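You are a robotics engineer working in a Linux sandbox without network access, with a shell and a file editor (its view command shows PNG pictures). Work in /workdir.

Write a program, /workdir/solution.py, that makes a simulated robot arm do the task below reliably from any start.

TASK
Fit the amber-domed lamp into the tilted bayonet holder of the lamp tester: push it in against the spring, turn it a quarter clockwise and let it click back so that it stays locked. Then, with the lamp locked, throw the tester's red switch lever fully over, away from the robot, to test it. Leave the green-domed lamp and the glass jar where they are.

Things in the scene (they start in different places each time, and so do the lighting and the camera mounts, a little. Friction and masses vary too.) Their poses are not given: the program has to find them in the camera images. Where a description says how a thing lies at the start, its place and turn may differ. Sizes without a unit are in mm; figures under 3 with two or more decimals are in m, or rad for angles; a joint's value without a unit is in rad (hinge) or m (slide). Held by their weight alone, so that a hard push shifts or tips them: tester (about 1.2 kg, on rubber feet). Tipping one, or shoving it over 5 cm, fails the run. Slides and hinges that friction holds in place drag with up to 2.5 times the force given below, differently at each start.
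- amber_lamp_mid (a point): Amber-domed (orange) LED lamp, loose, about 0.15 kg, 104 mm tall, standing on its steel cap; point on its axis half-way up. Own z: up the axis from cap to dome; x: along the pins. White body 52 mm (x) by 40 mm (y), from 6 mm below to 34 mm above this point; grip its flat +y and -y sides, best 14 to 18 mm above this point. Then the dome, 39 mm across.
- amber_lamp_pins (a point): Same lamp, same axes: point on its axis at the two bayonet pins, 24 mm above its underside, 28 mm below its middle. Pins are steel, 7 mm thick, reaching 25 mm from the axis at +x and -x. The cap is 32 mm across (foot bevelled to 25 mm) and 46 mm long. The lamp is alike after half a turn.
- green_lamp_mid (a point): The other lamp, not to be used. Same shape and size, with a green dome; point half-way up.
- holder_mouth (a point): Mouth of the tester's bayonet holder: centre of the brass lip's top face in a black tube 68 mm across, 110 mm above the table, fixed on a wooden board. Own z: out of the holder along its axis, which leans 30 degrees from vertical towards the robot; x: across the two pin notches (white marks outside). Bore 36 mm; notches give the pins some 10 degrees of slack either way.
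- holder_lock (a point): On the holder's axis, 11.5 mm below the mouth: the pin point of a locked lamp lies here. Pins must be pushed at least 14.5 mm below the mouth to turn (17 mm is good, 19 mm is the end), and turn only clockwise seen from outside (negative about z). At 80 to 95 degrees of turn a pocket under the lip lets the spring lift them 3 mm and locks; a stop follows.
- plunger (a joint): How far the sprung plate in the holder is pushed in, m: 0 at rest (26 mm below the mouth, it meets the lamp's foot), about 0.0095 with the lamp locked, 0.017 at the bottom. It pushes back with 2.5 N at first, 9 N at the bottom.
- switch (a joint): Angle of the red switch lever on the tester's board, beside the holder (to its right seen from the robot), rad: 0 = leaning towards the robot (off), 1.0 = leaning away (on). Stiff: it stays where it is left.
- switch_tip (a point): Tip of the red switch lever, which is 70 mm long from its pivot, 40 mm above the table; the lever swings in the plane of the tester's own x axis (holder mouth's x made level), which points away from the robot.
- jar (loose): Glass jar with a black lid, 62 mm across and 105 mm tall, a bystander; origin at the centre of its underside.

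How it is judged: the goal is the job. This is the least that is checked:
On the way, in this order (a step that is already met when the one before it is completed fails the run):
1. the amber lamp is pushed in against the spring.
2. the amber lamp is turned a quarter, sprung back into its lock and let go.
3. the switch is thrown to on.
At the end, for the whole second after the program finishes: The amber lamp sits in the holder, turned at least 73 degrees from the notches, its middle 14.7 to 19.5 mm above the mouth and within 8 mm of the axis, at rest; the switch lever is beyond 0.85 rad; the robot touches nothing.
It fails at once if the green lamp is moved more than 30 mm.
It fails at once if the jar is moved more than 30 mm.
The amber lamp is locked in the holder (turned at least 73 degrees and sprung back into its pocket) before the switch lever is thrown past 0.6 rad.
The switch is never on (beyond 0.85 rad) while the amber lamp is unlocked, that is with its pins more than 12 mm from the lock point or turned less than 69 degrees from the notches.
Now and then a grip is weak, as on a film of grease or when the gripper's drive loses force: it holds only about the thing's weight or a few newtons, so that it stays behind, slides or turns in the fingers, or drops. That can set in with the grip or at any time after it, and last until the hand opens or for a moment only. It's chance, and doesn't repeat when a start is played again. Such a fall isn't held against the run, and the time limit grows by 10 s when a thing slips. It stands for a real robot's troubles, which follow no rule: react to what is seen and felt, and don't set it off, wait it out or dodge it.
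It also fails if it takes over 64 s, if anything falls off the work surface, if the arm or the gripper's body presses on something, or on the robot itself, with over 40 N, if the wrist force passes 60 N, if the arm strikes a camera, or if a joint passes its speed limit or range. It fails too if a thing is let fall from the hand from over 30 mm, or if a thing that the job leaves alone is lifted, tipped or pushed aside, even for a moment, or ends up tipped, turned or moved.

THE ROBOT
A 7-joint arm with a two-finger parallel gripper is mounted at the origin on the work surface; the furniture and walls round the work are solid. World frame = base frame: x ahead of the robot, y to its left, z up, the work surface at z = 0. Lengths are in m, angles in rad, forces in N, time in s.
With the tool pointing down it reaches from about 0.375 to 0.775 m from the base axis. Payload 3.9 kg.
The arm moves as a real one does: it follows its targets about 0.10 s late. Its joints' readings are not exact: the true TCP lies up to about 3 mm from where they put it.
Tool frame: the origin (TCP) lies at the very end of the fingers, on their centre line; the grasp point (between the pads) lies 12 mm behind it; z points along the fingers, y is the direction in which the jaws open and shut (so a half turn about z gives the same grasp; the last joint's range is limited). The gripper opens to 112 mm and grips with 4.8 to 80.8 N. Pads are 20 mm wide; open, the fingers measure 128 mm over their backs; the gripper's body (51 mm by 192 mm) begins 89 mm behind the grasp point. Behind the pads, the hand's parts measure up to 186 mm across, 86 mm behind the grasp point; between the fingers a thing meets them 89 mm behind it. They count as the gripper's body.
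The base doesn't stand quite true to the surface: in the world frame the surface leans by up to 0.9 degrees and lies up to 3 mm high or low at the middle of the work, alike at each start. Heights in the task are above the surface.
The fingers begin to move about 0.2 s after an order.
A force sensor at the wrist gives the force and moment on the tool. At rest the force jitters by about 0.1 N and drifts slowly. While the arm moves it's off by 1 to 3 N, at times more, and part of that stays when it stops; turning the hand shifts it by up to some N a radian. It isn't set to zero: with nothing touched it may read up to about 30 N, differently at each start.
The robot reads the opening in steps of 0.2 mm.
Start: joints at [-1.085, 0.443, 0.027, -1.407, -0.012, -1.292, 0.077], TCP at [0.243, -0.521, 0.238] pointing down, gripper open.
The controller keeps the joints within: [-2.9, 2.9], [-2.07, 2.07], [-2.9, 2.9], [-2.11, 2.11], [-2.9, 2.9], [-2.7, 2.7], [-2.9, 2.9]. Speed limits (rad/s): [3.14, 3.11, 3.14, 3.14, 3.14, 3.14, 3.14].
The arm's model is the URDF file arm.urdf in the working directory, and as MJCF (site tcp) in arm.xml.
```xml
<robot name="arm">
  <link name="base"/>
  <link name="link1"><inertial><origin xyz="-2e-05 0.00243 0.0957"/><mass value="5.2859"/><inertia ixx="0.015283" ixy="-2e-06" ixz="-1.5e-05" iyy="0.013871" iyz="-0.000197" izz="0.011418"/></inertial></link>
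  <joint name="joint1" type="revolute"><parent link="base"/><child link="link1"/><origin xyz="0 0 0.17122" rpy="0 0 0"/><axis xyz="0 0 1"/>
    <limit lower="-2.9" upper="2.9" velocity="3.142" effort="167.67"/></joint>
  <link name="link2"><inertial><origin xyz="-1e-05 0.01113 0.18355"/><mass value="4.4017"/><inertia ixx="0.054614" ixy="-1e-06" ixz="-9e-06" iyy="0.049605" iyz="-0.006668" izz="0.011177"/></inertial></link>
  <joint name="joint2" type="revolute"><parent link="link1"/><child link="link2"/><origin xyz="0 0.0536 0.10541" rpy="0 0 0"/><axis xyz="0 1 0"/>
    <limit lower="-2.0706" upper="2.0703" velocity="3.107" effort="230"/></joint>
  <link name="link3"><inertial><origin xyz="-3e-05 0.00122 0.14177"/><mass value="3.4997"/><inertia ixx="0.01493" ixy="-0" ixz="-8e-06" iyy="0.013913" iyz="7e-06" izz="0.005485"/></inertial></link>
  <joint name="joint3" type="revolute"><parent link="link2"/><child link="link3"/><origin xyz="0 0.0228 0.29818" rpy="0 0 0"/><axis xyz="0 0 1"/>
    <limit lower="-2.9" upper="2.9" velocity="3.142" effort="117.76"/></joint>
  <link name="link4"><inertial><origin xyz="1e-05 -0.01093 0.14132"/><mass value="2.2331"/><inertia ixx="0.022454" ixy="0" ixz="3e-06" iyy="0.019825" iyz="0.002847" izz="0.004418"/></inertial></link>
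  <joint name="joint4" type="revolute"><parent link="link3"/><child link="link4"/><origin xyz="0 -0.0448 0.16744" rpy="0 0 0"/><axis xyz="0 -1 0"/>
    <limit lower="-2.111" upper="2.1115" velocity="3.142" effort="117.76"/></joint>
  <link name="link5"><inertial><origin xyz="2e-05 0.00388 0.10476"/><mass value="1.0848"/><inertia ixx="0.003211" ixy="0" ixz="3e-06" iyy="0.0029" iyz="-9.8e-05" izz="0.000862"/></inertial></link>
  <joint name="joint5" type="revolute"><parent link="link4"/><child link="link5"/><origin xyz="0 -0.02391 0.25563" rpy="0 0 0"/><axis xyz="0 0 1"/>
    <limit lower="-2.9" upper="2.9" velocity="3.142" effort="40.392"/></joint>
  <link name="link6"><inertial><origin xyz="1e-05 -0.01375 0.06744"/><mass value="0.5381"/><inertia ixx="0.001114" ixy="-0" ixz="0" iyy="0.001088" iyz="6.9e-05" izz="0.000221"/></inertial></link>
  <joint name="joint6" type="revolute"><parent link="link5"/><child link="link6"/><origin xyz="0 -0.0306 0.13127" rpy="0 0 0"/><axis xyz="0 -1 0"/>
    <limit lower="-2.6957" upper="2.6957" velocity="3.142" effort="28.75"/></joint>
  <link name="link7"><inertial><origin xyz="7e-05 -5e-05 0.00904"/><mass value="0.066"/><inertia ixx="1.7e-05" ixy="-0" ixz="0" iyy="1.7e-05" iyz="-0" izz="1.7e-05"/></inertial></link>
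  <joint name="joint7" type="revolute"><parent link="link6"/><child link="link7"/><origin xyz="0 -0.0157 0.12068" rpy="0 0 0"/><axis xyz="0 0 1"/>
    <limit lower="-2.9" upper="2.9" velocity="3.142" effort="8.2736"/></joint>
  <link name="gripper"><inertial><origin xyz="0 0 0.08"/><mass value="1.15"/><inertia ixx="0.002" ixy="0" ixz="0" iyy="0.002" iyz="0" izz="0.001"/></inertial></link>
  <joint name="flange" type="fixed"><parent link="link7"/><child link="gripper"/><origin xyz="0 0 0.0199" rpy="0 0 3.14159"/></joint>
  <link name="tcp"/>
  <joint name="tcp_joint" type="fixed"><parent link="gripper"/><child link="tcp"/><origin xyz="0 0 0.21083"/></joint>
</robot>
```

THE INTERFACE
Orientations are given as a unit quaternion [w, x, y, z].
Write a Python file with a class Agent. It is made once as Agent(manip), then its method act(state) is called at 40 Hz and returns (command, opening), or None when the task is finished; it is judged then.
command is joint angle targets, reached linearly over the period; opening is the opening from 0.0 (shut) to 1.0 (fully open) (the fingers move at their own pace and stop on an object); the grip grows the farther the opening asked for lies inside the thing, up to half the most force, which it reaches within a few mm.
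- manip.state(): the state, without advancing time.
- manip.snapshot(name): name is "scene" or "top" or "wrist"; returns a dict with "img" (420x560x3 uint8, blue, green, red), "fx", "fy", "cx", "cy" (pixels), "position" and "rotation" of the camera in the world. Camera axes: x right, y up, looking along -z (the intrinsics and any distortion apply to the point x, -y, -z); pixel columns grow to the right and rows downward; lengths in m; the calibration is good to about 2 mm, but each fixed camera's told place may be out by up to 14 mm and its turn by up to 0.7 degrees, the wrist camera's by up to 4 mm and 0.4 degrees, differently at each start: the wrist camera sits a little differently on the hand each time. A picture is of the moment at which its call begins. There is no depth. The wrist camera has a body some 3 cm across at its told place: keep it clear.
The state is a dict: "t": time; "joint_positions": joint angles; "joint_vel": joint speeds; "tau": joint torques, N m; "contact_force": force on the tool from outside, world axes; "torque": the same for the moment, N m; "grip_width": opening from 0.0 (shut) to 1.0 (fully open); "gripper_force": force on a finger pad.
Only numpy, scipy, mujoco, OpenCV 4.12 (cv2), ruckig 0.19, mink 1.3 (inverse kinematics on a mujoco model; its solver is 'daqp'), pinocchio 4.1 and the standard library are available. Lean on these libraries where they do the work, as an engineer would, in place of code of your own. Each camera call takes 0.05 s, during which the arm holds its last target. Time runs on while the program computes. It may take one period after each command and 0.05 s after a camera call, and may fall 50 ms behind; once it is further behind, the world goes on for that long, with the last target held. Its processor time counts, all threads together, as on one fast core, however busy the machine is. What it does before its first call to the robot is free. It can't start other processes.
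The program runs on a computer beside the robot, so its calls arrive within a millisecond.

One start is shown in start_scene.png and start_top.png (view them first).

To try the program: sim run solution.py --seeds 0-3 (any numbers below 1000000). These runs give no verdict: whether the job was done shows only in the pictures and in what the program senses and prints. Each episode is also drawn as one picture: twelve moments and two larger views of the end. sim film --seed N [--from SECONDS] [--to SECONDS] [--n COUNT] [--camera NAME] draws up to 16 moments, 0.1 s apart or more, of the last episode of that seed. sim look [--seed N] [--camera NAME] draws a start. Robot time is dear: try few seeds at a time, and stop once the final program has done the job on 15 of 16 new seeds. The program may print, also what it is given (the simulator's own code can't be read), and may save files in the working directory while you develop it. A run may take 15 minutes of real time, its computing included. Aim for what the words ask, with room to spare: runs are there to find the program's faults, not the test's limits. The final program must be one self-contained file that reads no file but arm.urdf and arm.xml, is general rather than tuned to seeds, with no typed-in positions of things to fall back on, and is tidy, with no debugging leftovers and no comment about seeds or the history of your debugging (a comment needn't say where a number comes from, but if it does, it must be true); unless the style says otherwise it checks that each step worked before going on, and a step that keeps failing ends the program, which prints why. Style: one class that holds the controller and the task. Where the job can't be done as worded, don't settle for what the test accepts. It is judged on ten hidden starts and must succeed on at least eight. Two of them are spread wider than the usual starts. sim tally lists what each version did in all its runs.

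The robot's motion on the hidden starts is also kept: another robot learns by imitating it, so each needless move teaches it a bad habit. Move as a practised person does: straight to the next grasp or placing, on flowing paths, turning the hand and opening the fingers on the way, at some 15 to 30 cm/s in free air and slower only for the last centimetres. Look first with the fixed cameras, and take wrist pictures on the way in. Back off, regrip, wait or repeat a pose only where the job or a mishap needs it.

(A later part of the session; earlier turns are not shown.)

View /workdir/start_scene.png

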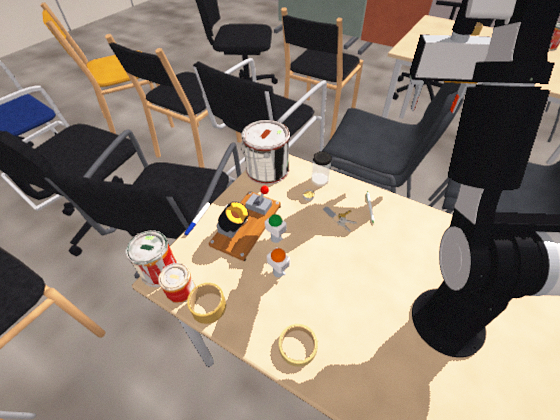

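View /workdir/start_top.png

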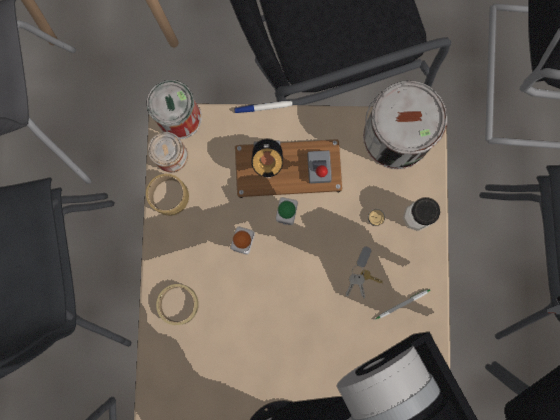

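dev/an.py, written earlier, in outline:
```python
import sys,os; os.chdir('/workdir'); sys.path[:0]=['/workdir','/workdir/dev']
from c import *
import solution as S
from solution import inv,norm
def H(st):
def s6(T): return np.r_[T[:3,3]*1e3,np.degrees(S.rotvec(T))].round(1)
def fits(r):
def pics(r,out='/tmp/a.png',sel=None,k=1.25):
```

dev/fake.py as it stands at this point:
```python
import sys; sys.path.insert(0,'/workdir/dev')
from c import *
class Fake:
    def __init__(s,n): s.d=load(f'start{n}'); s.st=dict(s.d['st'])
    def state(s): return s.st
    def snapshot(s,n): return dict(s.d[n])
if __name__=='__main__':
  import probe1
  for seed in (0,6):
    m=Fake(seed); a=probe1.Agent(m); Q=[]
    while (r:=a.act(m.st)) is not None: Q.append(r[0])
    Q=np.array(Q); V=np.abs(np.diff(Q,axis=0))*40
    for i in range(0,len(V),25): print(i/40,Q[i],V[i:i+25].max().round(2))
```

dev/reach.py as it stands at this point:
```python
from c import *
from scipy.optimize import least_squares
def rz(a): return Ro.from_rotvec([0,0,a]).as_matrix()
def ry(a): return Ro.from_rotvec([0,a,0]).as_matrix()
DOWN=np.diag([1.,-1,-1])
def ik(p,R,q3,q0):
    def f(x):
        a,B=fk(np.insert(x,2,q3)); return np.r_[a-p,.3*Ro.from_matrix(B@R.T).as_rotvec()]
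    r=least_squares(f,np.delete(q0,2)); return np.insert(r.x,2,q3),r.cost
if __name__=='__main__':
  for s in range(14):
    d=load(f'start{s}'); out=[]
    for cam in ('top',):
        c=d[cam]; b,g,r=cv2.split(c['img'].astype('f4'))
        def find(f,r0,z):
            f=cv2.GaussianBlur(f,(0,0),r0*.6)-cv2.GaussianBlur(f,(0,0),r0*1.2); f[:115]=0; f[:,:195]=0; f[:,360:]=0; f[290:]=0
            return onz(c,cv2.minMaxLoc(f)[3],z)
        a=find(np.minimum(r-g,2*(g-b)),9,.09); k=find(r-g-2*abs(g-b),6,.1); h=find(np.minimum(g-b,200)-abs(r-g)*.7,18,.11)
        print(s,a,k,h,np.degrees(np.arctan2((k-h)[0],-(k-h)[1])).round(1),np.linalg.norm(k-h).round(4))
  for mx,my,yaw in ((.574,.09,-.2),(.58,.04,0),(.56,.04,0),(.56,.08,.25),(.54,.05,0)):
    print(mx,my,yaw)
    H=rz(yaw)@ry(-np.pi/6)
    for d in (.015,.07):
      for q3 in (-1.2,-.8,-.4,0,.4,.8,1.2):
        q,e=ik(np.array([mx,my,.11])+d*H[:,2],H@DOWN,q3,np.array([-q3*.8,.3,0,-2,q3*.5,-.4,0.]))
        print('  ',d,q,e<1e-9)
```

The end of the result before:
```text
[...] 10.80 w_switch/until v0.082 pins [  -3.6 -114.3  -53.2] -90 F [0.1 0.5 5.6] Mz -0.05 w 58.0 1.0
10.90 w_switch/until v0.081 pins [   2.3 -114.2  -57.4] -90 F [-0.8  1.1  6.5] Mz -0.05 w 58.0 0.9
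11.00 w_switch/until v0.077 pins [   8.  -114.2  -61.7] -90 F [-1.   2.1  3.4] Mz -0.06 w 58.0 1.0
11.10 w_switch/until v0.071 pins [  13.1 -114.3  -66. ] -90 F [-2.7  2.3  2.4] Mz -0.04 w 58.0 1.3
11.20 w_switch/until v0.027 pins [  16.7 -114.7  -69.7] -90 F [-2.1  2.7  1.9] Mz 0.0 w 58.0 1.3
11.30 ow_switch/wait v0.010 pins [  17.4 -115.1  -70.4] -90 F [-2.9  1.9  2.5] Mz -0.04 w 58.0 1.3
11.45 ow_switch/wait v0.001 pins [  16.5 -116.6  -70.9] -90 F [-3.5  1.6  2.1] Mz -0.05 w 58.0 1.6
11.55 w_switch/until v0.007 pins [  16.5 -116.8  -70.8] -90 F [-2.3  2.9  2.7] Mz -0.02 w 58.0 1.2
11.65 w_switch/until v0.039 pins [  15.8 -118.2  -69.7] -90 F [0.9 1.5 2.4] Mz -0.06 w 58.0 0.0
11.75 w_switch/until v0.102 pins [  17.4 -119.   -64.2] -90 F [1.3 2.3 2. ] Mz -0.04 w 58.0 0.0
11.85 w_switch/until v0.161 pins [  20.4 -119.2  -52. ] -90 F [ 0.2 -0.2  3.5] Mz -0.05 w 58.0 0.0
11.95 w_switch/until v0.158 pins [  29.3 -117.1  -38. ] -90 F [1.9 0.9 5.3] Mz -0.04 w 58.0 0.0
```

```bash
cd /workdir; python dev/an.py 5 | tail -n +6
```

View /tmp/a.png

View /workdir/pics/film_25_5.png

```text
2 2.30 fit_lamp/fetch LAMP 0.56 d [-0.  -0.   0.1 -0.   0.   2. ] inhand [ 52.8  -9.2 112.6   0.1  -0.2 -64.6]
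3 2.83 fit_lamp/fetch LAMP 0.94 d [-0.2 -0.1 -1.3  0.1  0.  -1.1] inhand [-3.1  0.2 72.6  0.1 -0.3  5.5]
4 3.90 fit_lamp/carry LAMP 0.67 d [-0.2  0.1 -0.3 -0.  -0.2  0. ] inhand [-1.2  0.2  0.9 -0.   0.1  0.1]
4 3.90 fit_lamp/carry LAMP 0.68 d [ 1.   0.2  0.8 -0.  -1.1 -0. ] inhand [-1.3  0.3  1.1 -0.1  0.2  0. ]
4 3.90 fit_lamp/carry LAMP 0.69 d [ 1.5  0.3  4.5 -0.  -0.1  0.1] inhand [-1.2  0.3  0.8 -0.1  0.1  0.2]
5 4.17 fit_lamp/carry LAMP 0.63 d [-0.2  0.  -0.3 -0.   0.1 -0. ] inhand [-1.4  0.3  1.1 -0.  -0.1  0. ]
5 4.17 fit_lamp/carry LAMP 0.64 d [ 0.9  0.2  0.4 -0.  -1.2 -0. ] inhand [-1.4  0.3  1.1 -0.2 -0.  -0. ]
5 4.17 fit_lamp/carry LAMP 0.69 d [-0.8  0.1 -5.  -0.  -1.1 -0.1] inhand [-1.3  0.3  0.7 -0.  -0.2 -0.1]
6 5.12 fit_lamp/carry LAMP 0.61 d [ 0.4 -0.   0.5 -0.  -0.1 -0. ] inhand [-1.1  0.3  0.1 -0.   0.1  0. ]
6 5.12 fit_lamp/carry LAMP 0.65 d [-0.9  0.  -5.4 -0.  -0.9  0. ] inhand [-1.6  0.3  0.4 -0.1 -0.6  0. ]
6 5.12 fit_lamp/carry LAMP 0.66 d [ 2.4  0.1  0.8 -0.  -3.2  0. ] inhand [-1.7  0.3  0.3 -0.1 -0.8 -0. ]
6 5.12 fit_lamp/carry TESTER 0.97 d [ 0.8  0.6 -2.3 -0.1  0.1  0.1] [589.3  45.3  -4.7  -0.1   0.1  -5.2]
7 5.70 fit_lamp/carry LAMP 0.68 d [ 0.6  0.1  0.  -0.   0.5  0.1] inhand [-1.5  0.3  0.3 -0.  -0.5 -0.1]
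7 5.70 fit_lamp/carry LAMP 0.64 d [-1.3  0.  -9.1 -0.  -1.9  0. ] inhand [-1.4  0.2 -0.1  0.1 -0.6 -0.1]
7 5.70 fit_lamp/carry LAMP 0.63 d [ 5.5  0.2  0.3  0.  -8.6  0.1] inhand [-1.5  0.3  0.1  0.  -0.6 -0.1]
7 5.70 fit_lamp/carry TESTER 0.96 d [-0.1 -0.3 -0.3 -0.   0.   0. ] [589.2  45.   -5.   -0.1   0.2  -5.1]
8 7.20 fit_lamp/push_in LAMP 0.63 d [-1.6  0.   0.3  0.  -0.   0. ] inhand [-3.3  0.2 -0.1  0.   0.  -0. ]
8 7.20 fit_lamp/push_in LAMP 0.64 d [-0.6  0.1 -3.   0.  -0.6  0. ] inhand [-3.3  0.2 -0.2 -0.   0.  -0. ]
8 7.20 fit_lamp/push_in LAMP 0.61 d [ 1.1  0.2  1.6  0.  -0.7  0. ] inhand [-3.3  0.3 -0.1 -0.1  0.  -0.1]
8 7.20 fit_lamp/push_in TESTER 0.9 d [ 0.7  0.1  0.5  0.  -0.  -0.1] [589.9  45.   -4.4  -0.1   0.2  -5.2]
9 9.15 fit_lamp LAMP 0.76 d [ 2.1  0.2  0.3 -0.3 -0.6  0. ] inhand [-2.2  0.9 -1.4 -0.3  0.5 -0.1]
9 9.15 fit_lamp TESTER 0.93 d [ 0.4  0.8 -0.5 -0.   0.   0. ] [590.4  45.7  -5.   -0.1   0.2  -5.2]
9 9.15 fit_lamp KNOB 1.0 d [ 0.  -0.1  0.   0.   2.5 -0. ] 
10 11.50 throw_switch TESTER 0.95 d [ 0.8  0.6  1.9 -0.  -0.1 -0.1] [591.2  46.2  -3.1  -0.1   0.1  -5.3]
10 11.50 throw_switch KNOB 1.0 d [-0.  -0.4 -0.   0.  -1.8 -0. ]
```

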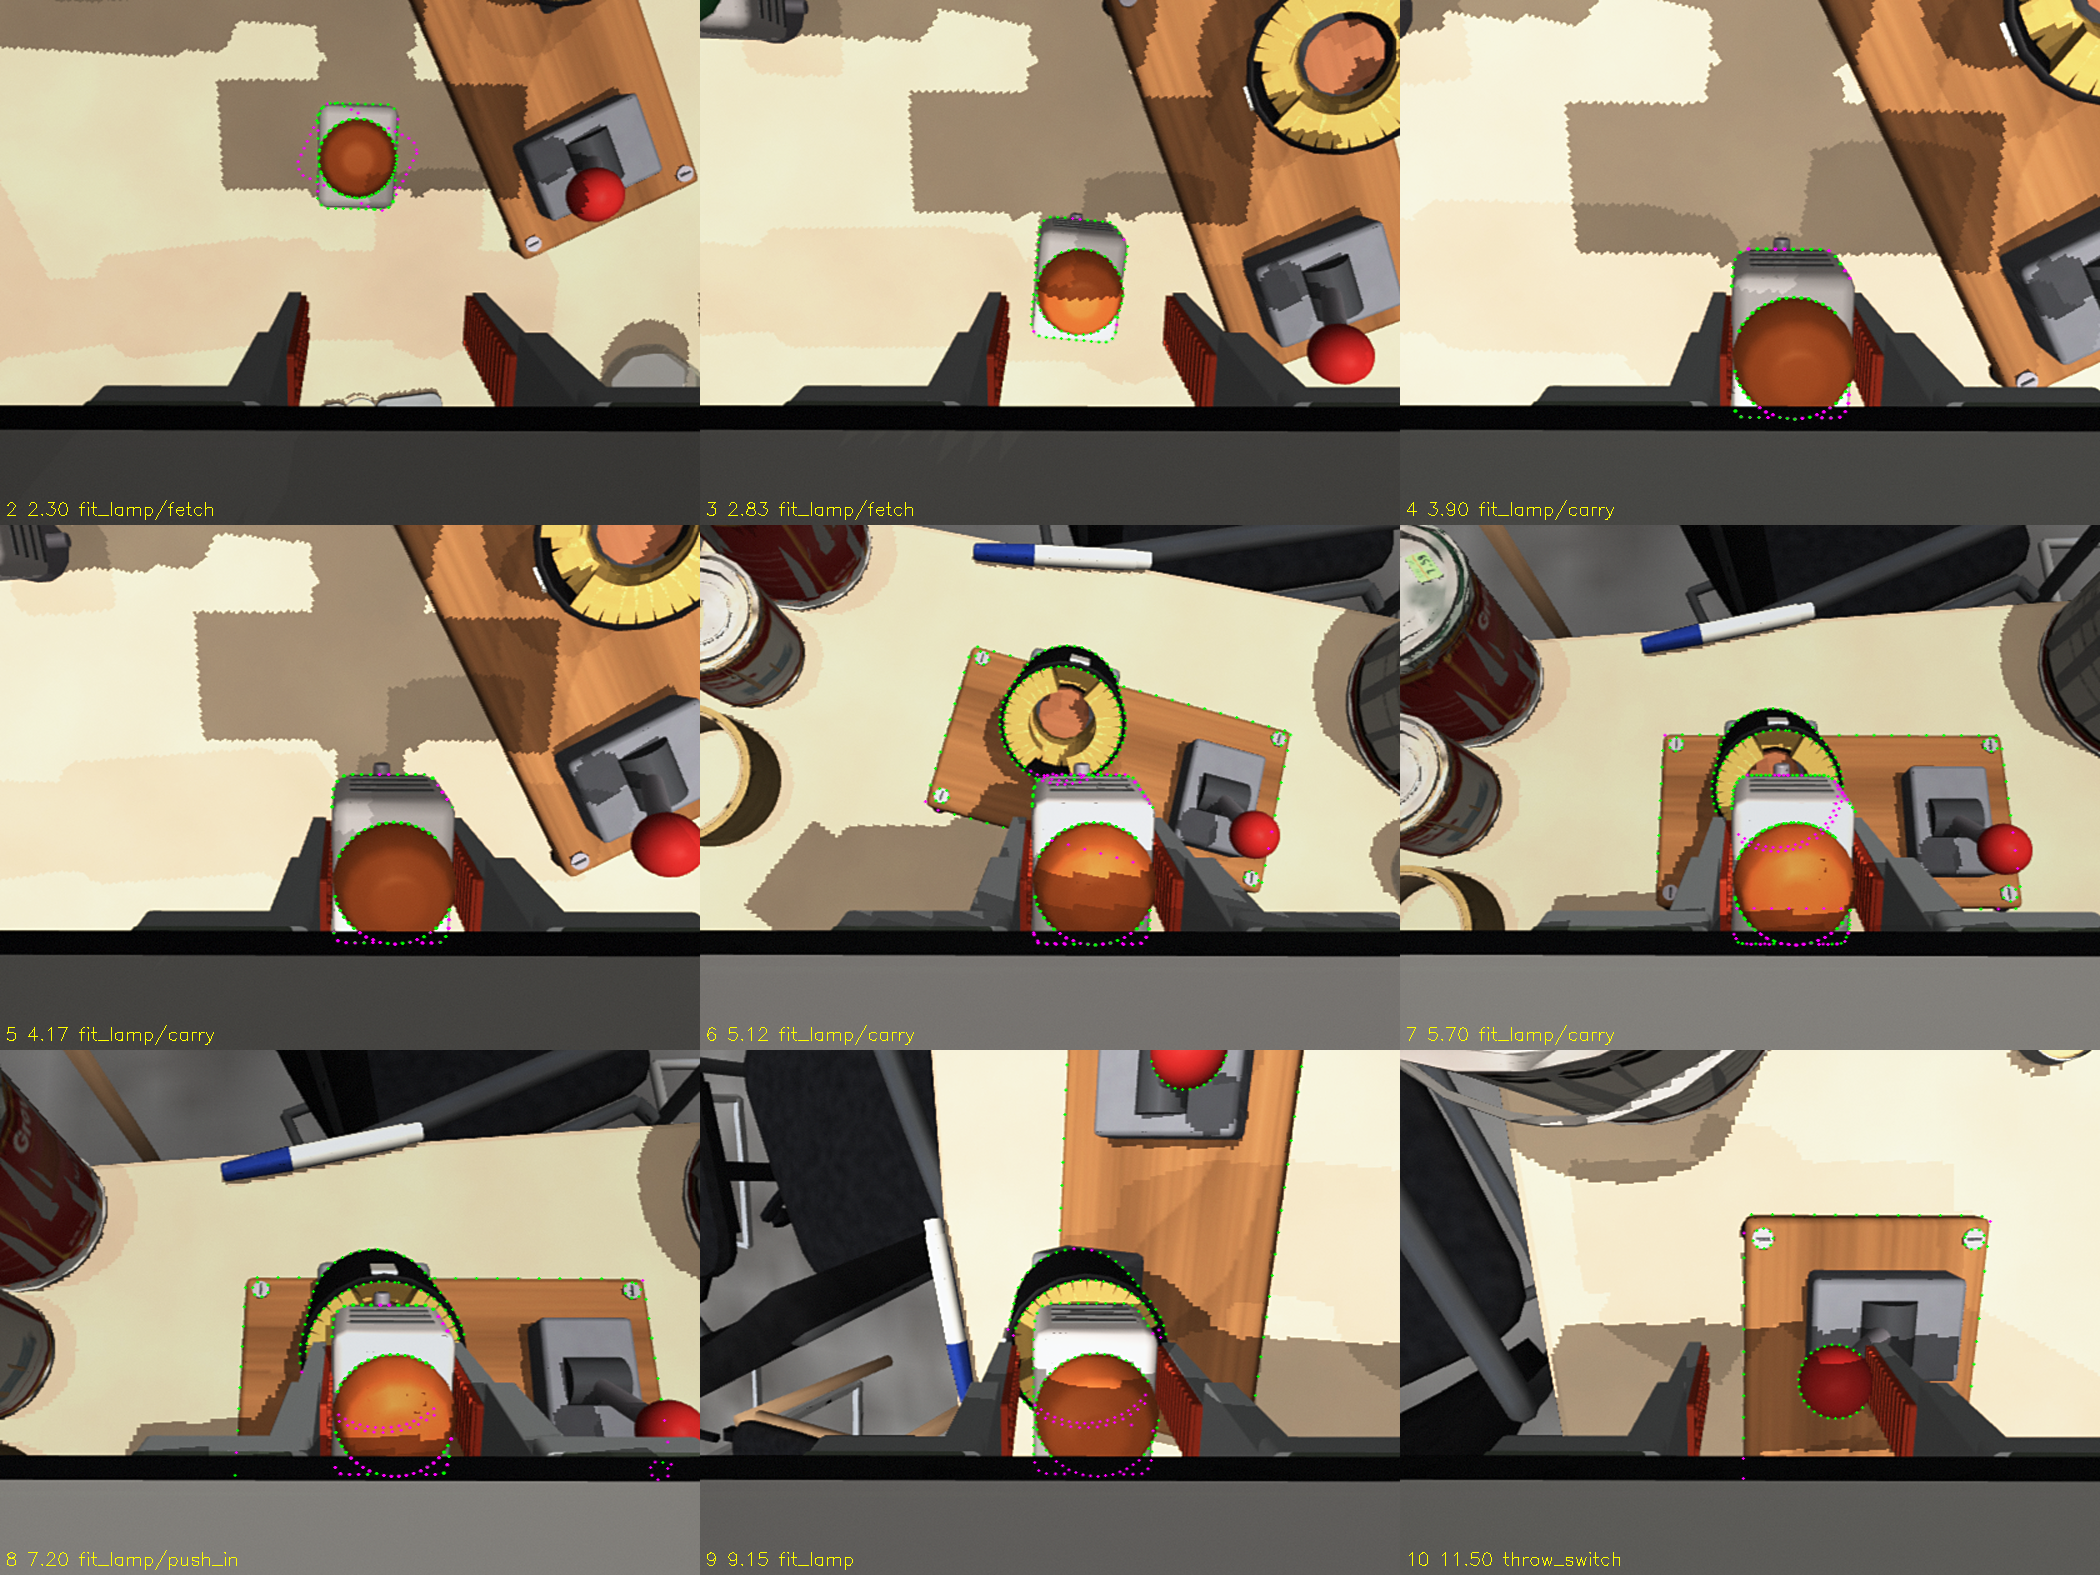

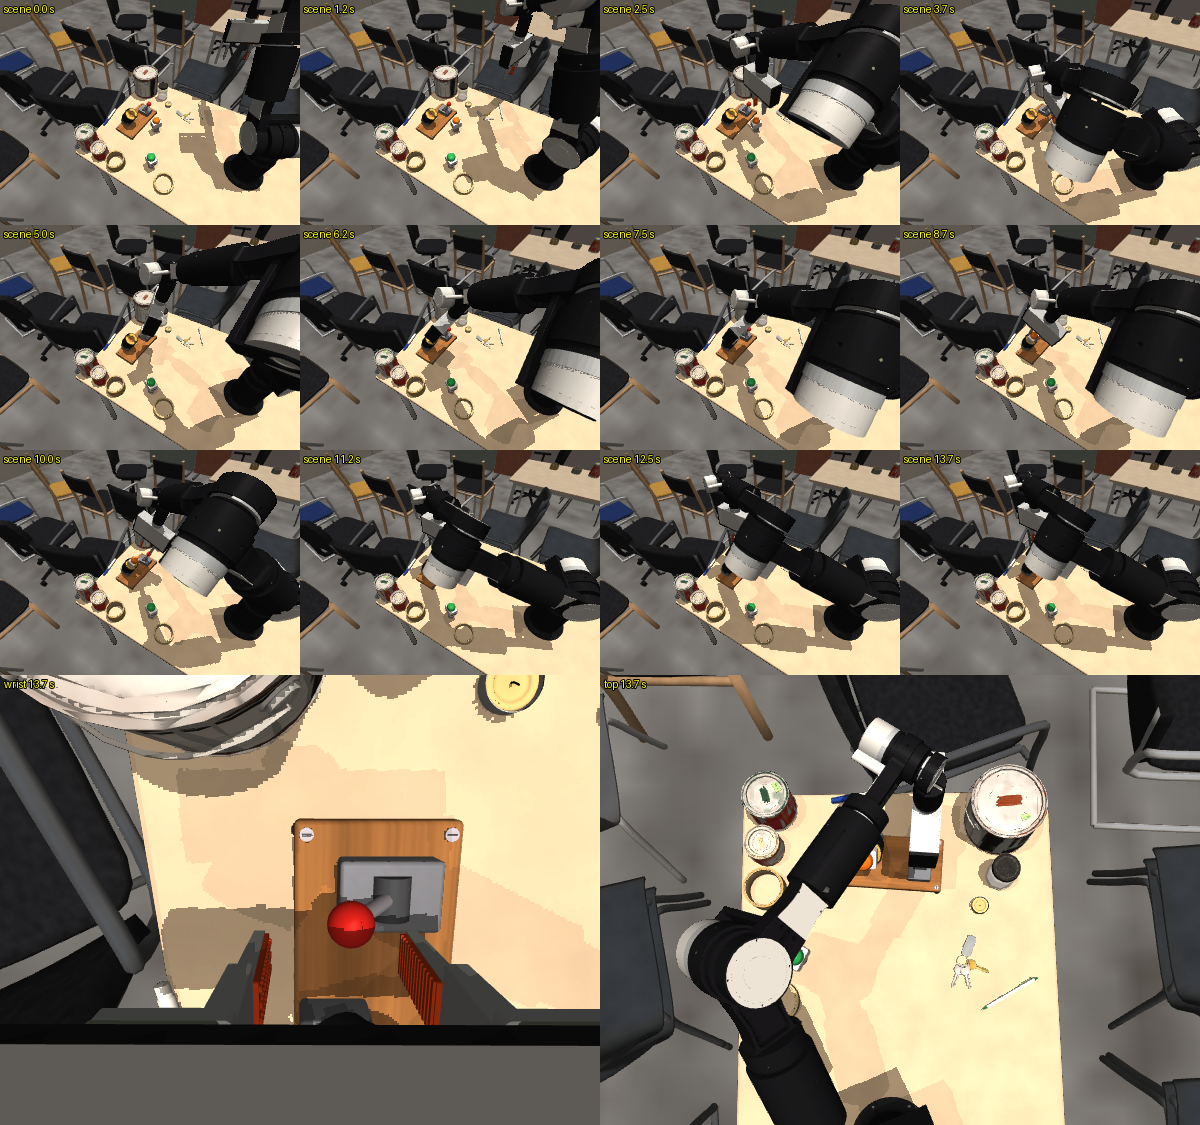

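```bash
cd /workdir; cat > dev/t2.py <<'E'
from an import *
from fake import Fake
from reach import ik,rz,ry,DOWN
rows=[]
for s in range(14):
    m=Fake(s); a=S.Agent(m); a.state=m.st; a.calibrate_wrist_camera(); v=a.look(); col=v.image[300:400,285:300].mean((1,2)); row=300+np.argmin(np.diff(np.log(col)))+.5
    ray=inv(v.hand)[:3,:3]@v.pose[:3,:3]@inv(v.K)@[292,row,1]; c=(inv(v.hand)@v.pose)[:3,3]
    rows.append((c,ray)); print(s,row,[round((c+ray*(z-c[2])/ray[2])[0]*1e3,1) for z in (-.09,-.1,-.11,-.12)],np.round(m.d['scene']['position'],3))
cams=np.array([Fake(s).d['scene']['position'] for s in range(14)]); C=cams.mean(0); print(C,cams.std(0))
def elbow(q):
    fk(q); o=D.xpos[4].copy(); ax=D.xmat[4].reshape(3,3)[:,1]; return o,ax
def dist(q):
    o,ax=elbow(q); d=C-o; return round(norm(d),3),round(d@ax,3),round(norm(d-ax*(d@ax)),3)
for n in ('r4','r5','r6','r1'):
    print(n,min(dist(l['st']['joint_positions']) for l in load(n)['log']))
for mx,my,yaw in ((.66,.15,0),(.6,.15,-.3),(.56,.14,-.3),(.57,.09,-.2),(.54,.05,0),(.51,.08,-.14),(.52,.16,-.3)):
    Hh=rz(yaw)@ry(-np.pi/6); print(mx,my,yaw)
    for q3 in (-.6,-.9,-1.2,-1.5):
        o=[]
        for d in (.015,.085):
            q=ik(np.array([mx,my,.11])+d*Hh[:,2],Hh@DOWN,q3,np.array([-q3*.8,.6,0,-2,.8,-.6,-.5]))[0]; o+=[q[[0,3,5]].round(2),tuple(map(float,dist(q)))]
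        print('  ',q3,*o)
d=load('start0'); print('can',tri([(d['top'],(407,121)),(d['scene'],(255,126))]))
E
python dev/t2.py; python dev/an.py 6 | grep KNOB
```

```text
0 352.5 [np.float64(12.9), np.float64(19.4), np.float64(25.9), np.float64(32.5)] [0.196 0.473 0.795]
1 348.5 [np.float64(13.2), np.float64(19.6), np.float64(26.0), np.float64(32.5)] [0.216 0.494 0.789]
2 351.5 [np.float64(13.0), np.float64(19.5), np.float64(26.0), np.float64(32.5)] [0.189 0.479 0.795]
3 344.5 [np.float64(13.3), np.float64(19.6), np.float64(25.9), np.float64(32.2)] [0.201 0.493 0.8  ]
4 328.5 [np.float64(14.5), np.float64(20.3), np.float64(26.2), np.float64(32.0)] [0.207 0.501 0.818]
5 325.5 [np.float64(14.3), np.float64(20.1), np.float64(25.8), np.float64(31.6)] [0.207 0.506 0.792]
6 349.5 [np.float64(13.0), np.float64(19.5), np.float64(25.9), np.float64(32.4)] [0.216 0.508 0.819]
7 343.5 [np.float64(13.5), np.float64(19.8), np.float64(26.0), np.float64(32.3)] [0.18  0.486 0.786]
8 347.5 [np.float64(13.2), np.float64(19.6), np.float64(26.0), np.float64(32.4)] [0.186 0.497 0.809]
9 344.5 [np.float64(13.1), np.float64(19.4), np.float64(25.7), np.float64(32.1)] [0.188 0.509 0.791]
10 345.5 [np.float64(13.1), np.float64(19.5), np.float64(25.8), np.float64(32.1)] [0.183 0.501 0.791]
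11 350.5 [np.float64(13.0), np.float64(19.5), np.float64(26.0), np.float64(32.4)] [0.182 0.499 0.809]
12 342.5 [np.float64(13.4), np.float64(19.7), np.float64(25.9), np.float64(32.1)] [0.211 0.495 0.802]
13 346.5 [np.float64(13.1), np.float64(19.5), np.float64(25.9), np.float64(32.3)] [0.197 0.497 0.792]
[0.1968 0.4956 0.7993] [0.0122 0.01   0.0102]
r4 (np.float64(0.279), np.float64(0.046), np.float64(0.275))
r5 (np.float64(0.283), np.float64(0.058), np.float64(0.277))
r6 (np.float64(0.298), np.float64(0.114), np.float64(0.275))
r1 (np.float64(0.279), np.float64(-0.048), np.float64(0.275))
0.66 0.15 0
   -0.6 [ 0.78 -1.7  -0.39] (0.313, 0.188, 0.25) [ 0.85 -1.76 -0.46] (0.342, 0.232, 0.252)
   -0.9 [ 0.91 -1.63 -0.54] (0.283, 0.055, 0.278) [ 0.99 -1.68 -0.56] (0.299, 0.127, 0.27)
   -1.2 [ 0.98 -1.59 -0.78] (0.294, -0.121, 0.268) [ 1.07 -1.63 -0.76] (0.276, -0.023, 0.275)
   -1.5 [ 0.98 -1.58 -1.07] (0.365, -0.313, 0.188) [ 1.06 -1.61 -1.04] (0.313, -0.21, 0.233)
0.6 0.15 -0.3
   -0.6 [ 0.96 -1.84 -0.38] (0.307, 0.147, 0.27) [ 1.04 -1.87 -0.52] (0.352, 0.179, 0.303)
   -0.9 [ 1.1  -1.75 -0.47] (0.28, 0.018, 0.28) [ 1.2  -1.78 -0.54] (0.314, 0.08, 0.304)
   -1.2 [ 1.17 -1.69 -0.67] (0.296, -0.142, 0.26) [ 1.28 -1.71 -0.68] (0.297, -0.055, 0.292)
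   -1.5 [ 1.16 -1.67 -0.96] (0.371, -0.318, 0.192) [ 1.26 -1.68 -0.94] (0.335, -0.218, 0.254)
0.56 0.14 -0.3
   -0.6 [ 1.01 -1.97 -0.34] (0.325, 0.157, 0.284) [ 1.1  -1.98 -0.51] (0.385, 0.187, 0.337)
   -0.9 [ 1.17 -1.86 -0.41] (0.291, 0.036, 0.289) [ 1.29 -1.9  -0.5 ] (0.346, 0.1, 0.331)
   -1.2 [ 1.24 -1.8  -0.62] (0.297, -0.119, 0.272) [ 1.37 -1.82 -0.62] (0.317, -0.028, 0.316)
   -1.5 [ 1.23 -1.77 -0.93] (0.367, -0.299, 0.213) [ 1.35 -1.78 -0.89] (0.339, -0.188, 0.282)
0.57 0.09 -0.2
   -0.6 [ 0.87 -2.   -0.25] (0.339, 0.22, 0.258) [ 0.96 -2.04 -0.4 ] (0.405, 0.262, 0.308)
   -0.9 [ 1.02 -1.89 -0.38] (0.294, 0.105, 0.274) [ 1.16 -1.95 -0.42] (0.356, 0.18, 0.307)
   -1.2 [ 1.1  -1.84 -0.62] (0.279, -0.06, 0.273) [ 1.24 -1.87 -0.58] (0.305, 0.049, 0.301)
   -1.5 [ 1.1  -1.82 -0.97] (0.342, -0.27, 0.21) [ 1.22 -1.84 -0.89] (0.305, -0.139, 0.271)
0.54 0.05 0
   -0.6 [ 0.72 -2.06 -0.23] (0.377, 0.303, 0.224) [ 0.83 -2.14 -0.32] (0.457, 0.353, 0.29)
   -0.9 [ 0.88 -1.99 -0.4 ] (0.324, 0.205, 0.251) [ 1.05 -2.06 -0.37] (0.41, 0.295, 0.285)
   -1.2 [ 0.98 -1.96 -0.67] (0.277, 0.032, 0.275) [ 1.15 -1.99 -0.55] (0.335, 0.178, 0.284)
   -1.5 [ 0.99 -1.95 -1.07] (0.316, -0.216, 0.23) [ 1.12 -1.96 -0.92] (0.28, -0.042, 0.277)
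0.51 0.08 -0.14
   -0.6 [ 0.92 -2.2  -0.16] (0.379, 0.251, 0.284) [ 1.03 -2.22 -0.39] (0.476, 0.293, 0.375)
   -0.9 [ 1.1  -2.06 -0.28] (0.328, 0.155, 0.289) [ 1.29 -2.15 -0.36] (0.437, 0.235, 0.369)
   -1.2 [ 1.18 -2.   -0.54] (0.288, 0.007, 0.288) [ 1.4  -2.05 -0.45] (0.367, 0.128, 0.344)
   -1.5 [ 1.17 -1.99 -0.94] (0.323, -0.216, 0.24) [ 1.35 -2.   -0.79] (0.316, -0.052, 0.312)
0.52 0.16 -0.3
   -0.6 [ 1.11 -2.05 -0.34] (0.341, 0.134, 0.313) [ 1.22 -2.05 -0.55] (0.411, 0.156, 0.38)
   -0.9 [ 1.29 -1.94 -0.38] (0.31, 0.018, 0.31) [ 1.42 -1.98 -0.51] (0.378, 0.078, 0.37)
   -1.2 [ 1.36 -1.87 -0.58] (0.315, -0.125, 0.289) [ 1.51 -1.89 -0.59] (0.35, -0.038, 0.348)
   -1.5 [ 1.35 -1.84 -0.9 ] (0.38, -0.293, 0.241) [ 1.48 -1.84 -0.86] (0.365, -0.182, 0.317)
can [ 0.6869 -0.2563  0.1524]
9 8.72 fit_lamp KNOB 1.0 d [ 0.  -0.1  0.   0.   0.1 -0. ] 
10 11.10 throw_switch KNOB 1.0 d [ 0.  -0.5 -0.   0.  -1.9 -0. ]
```

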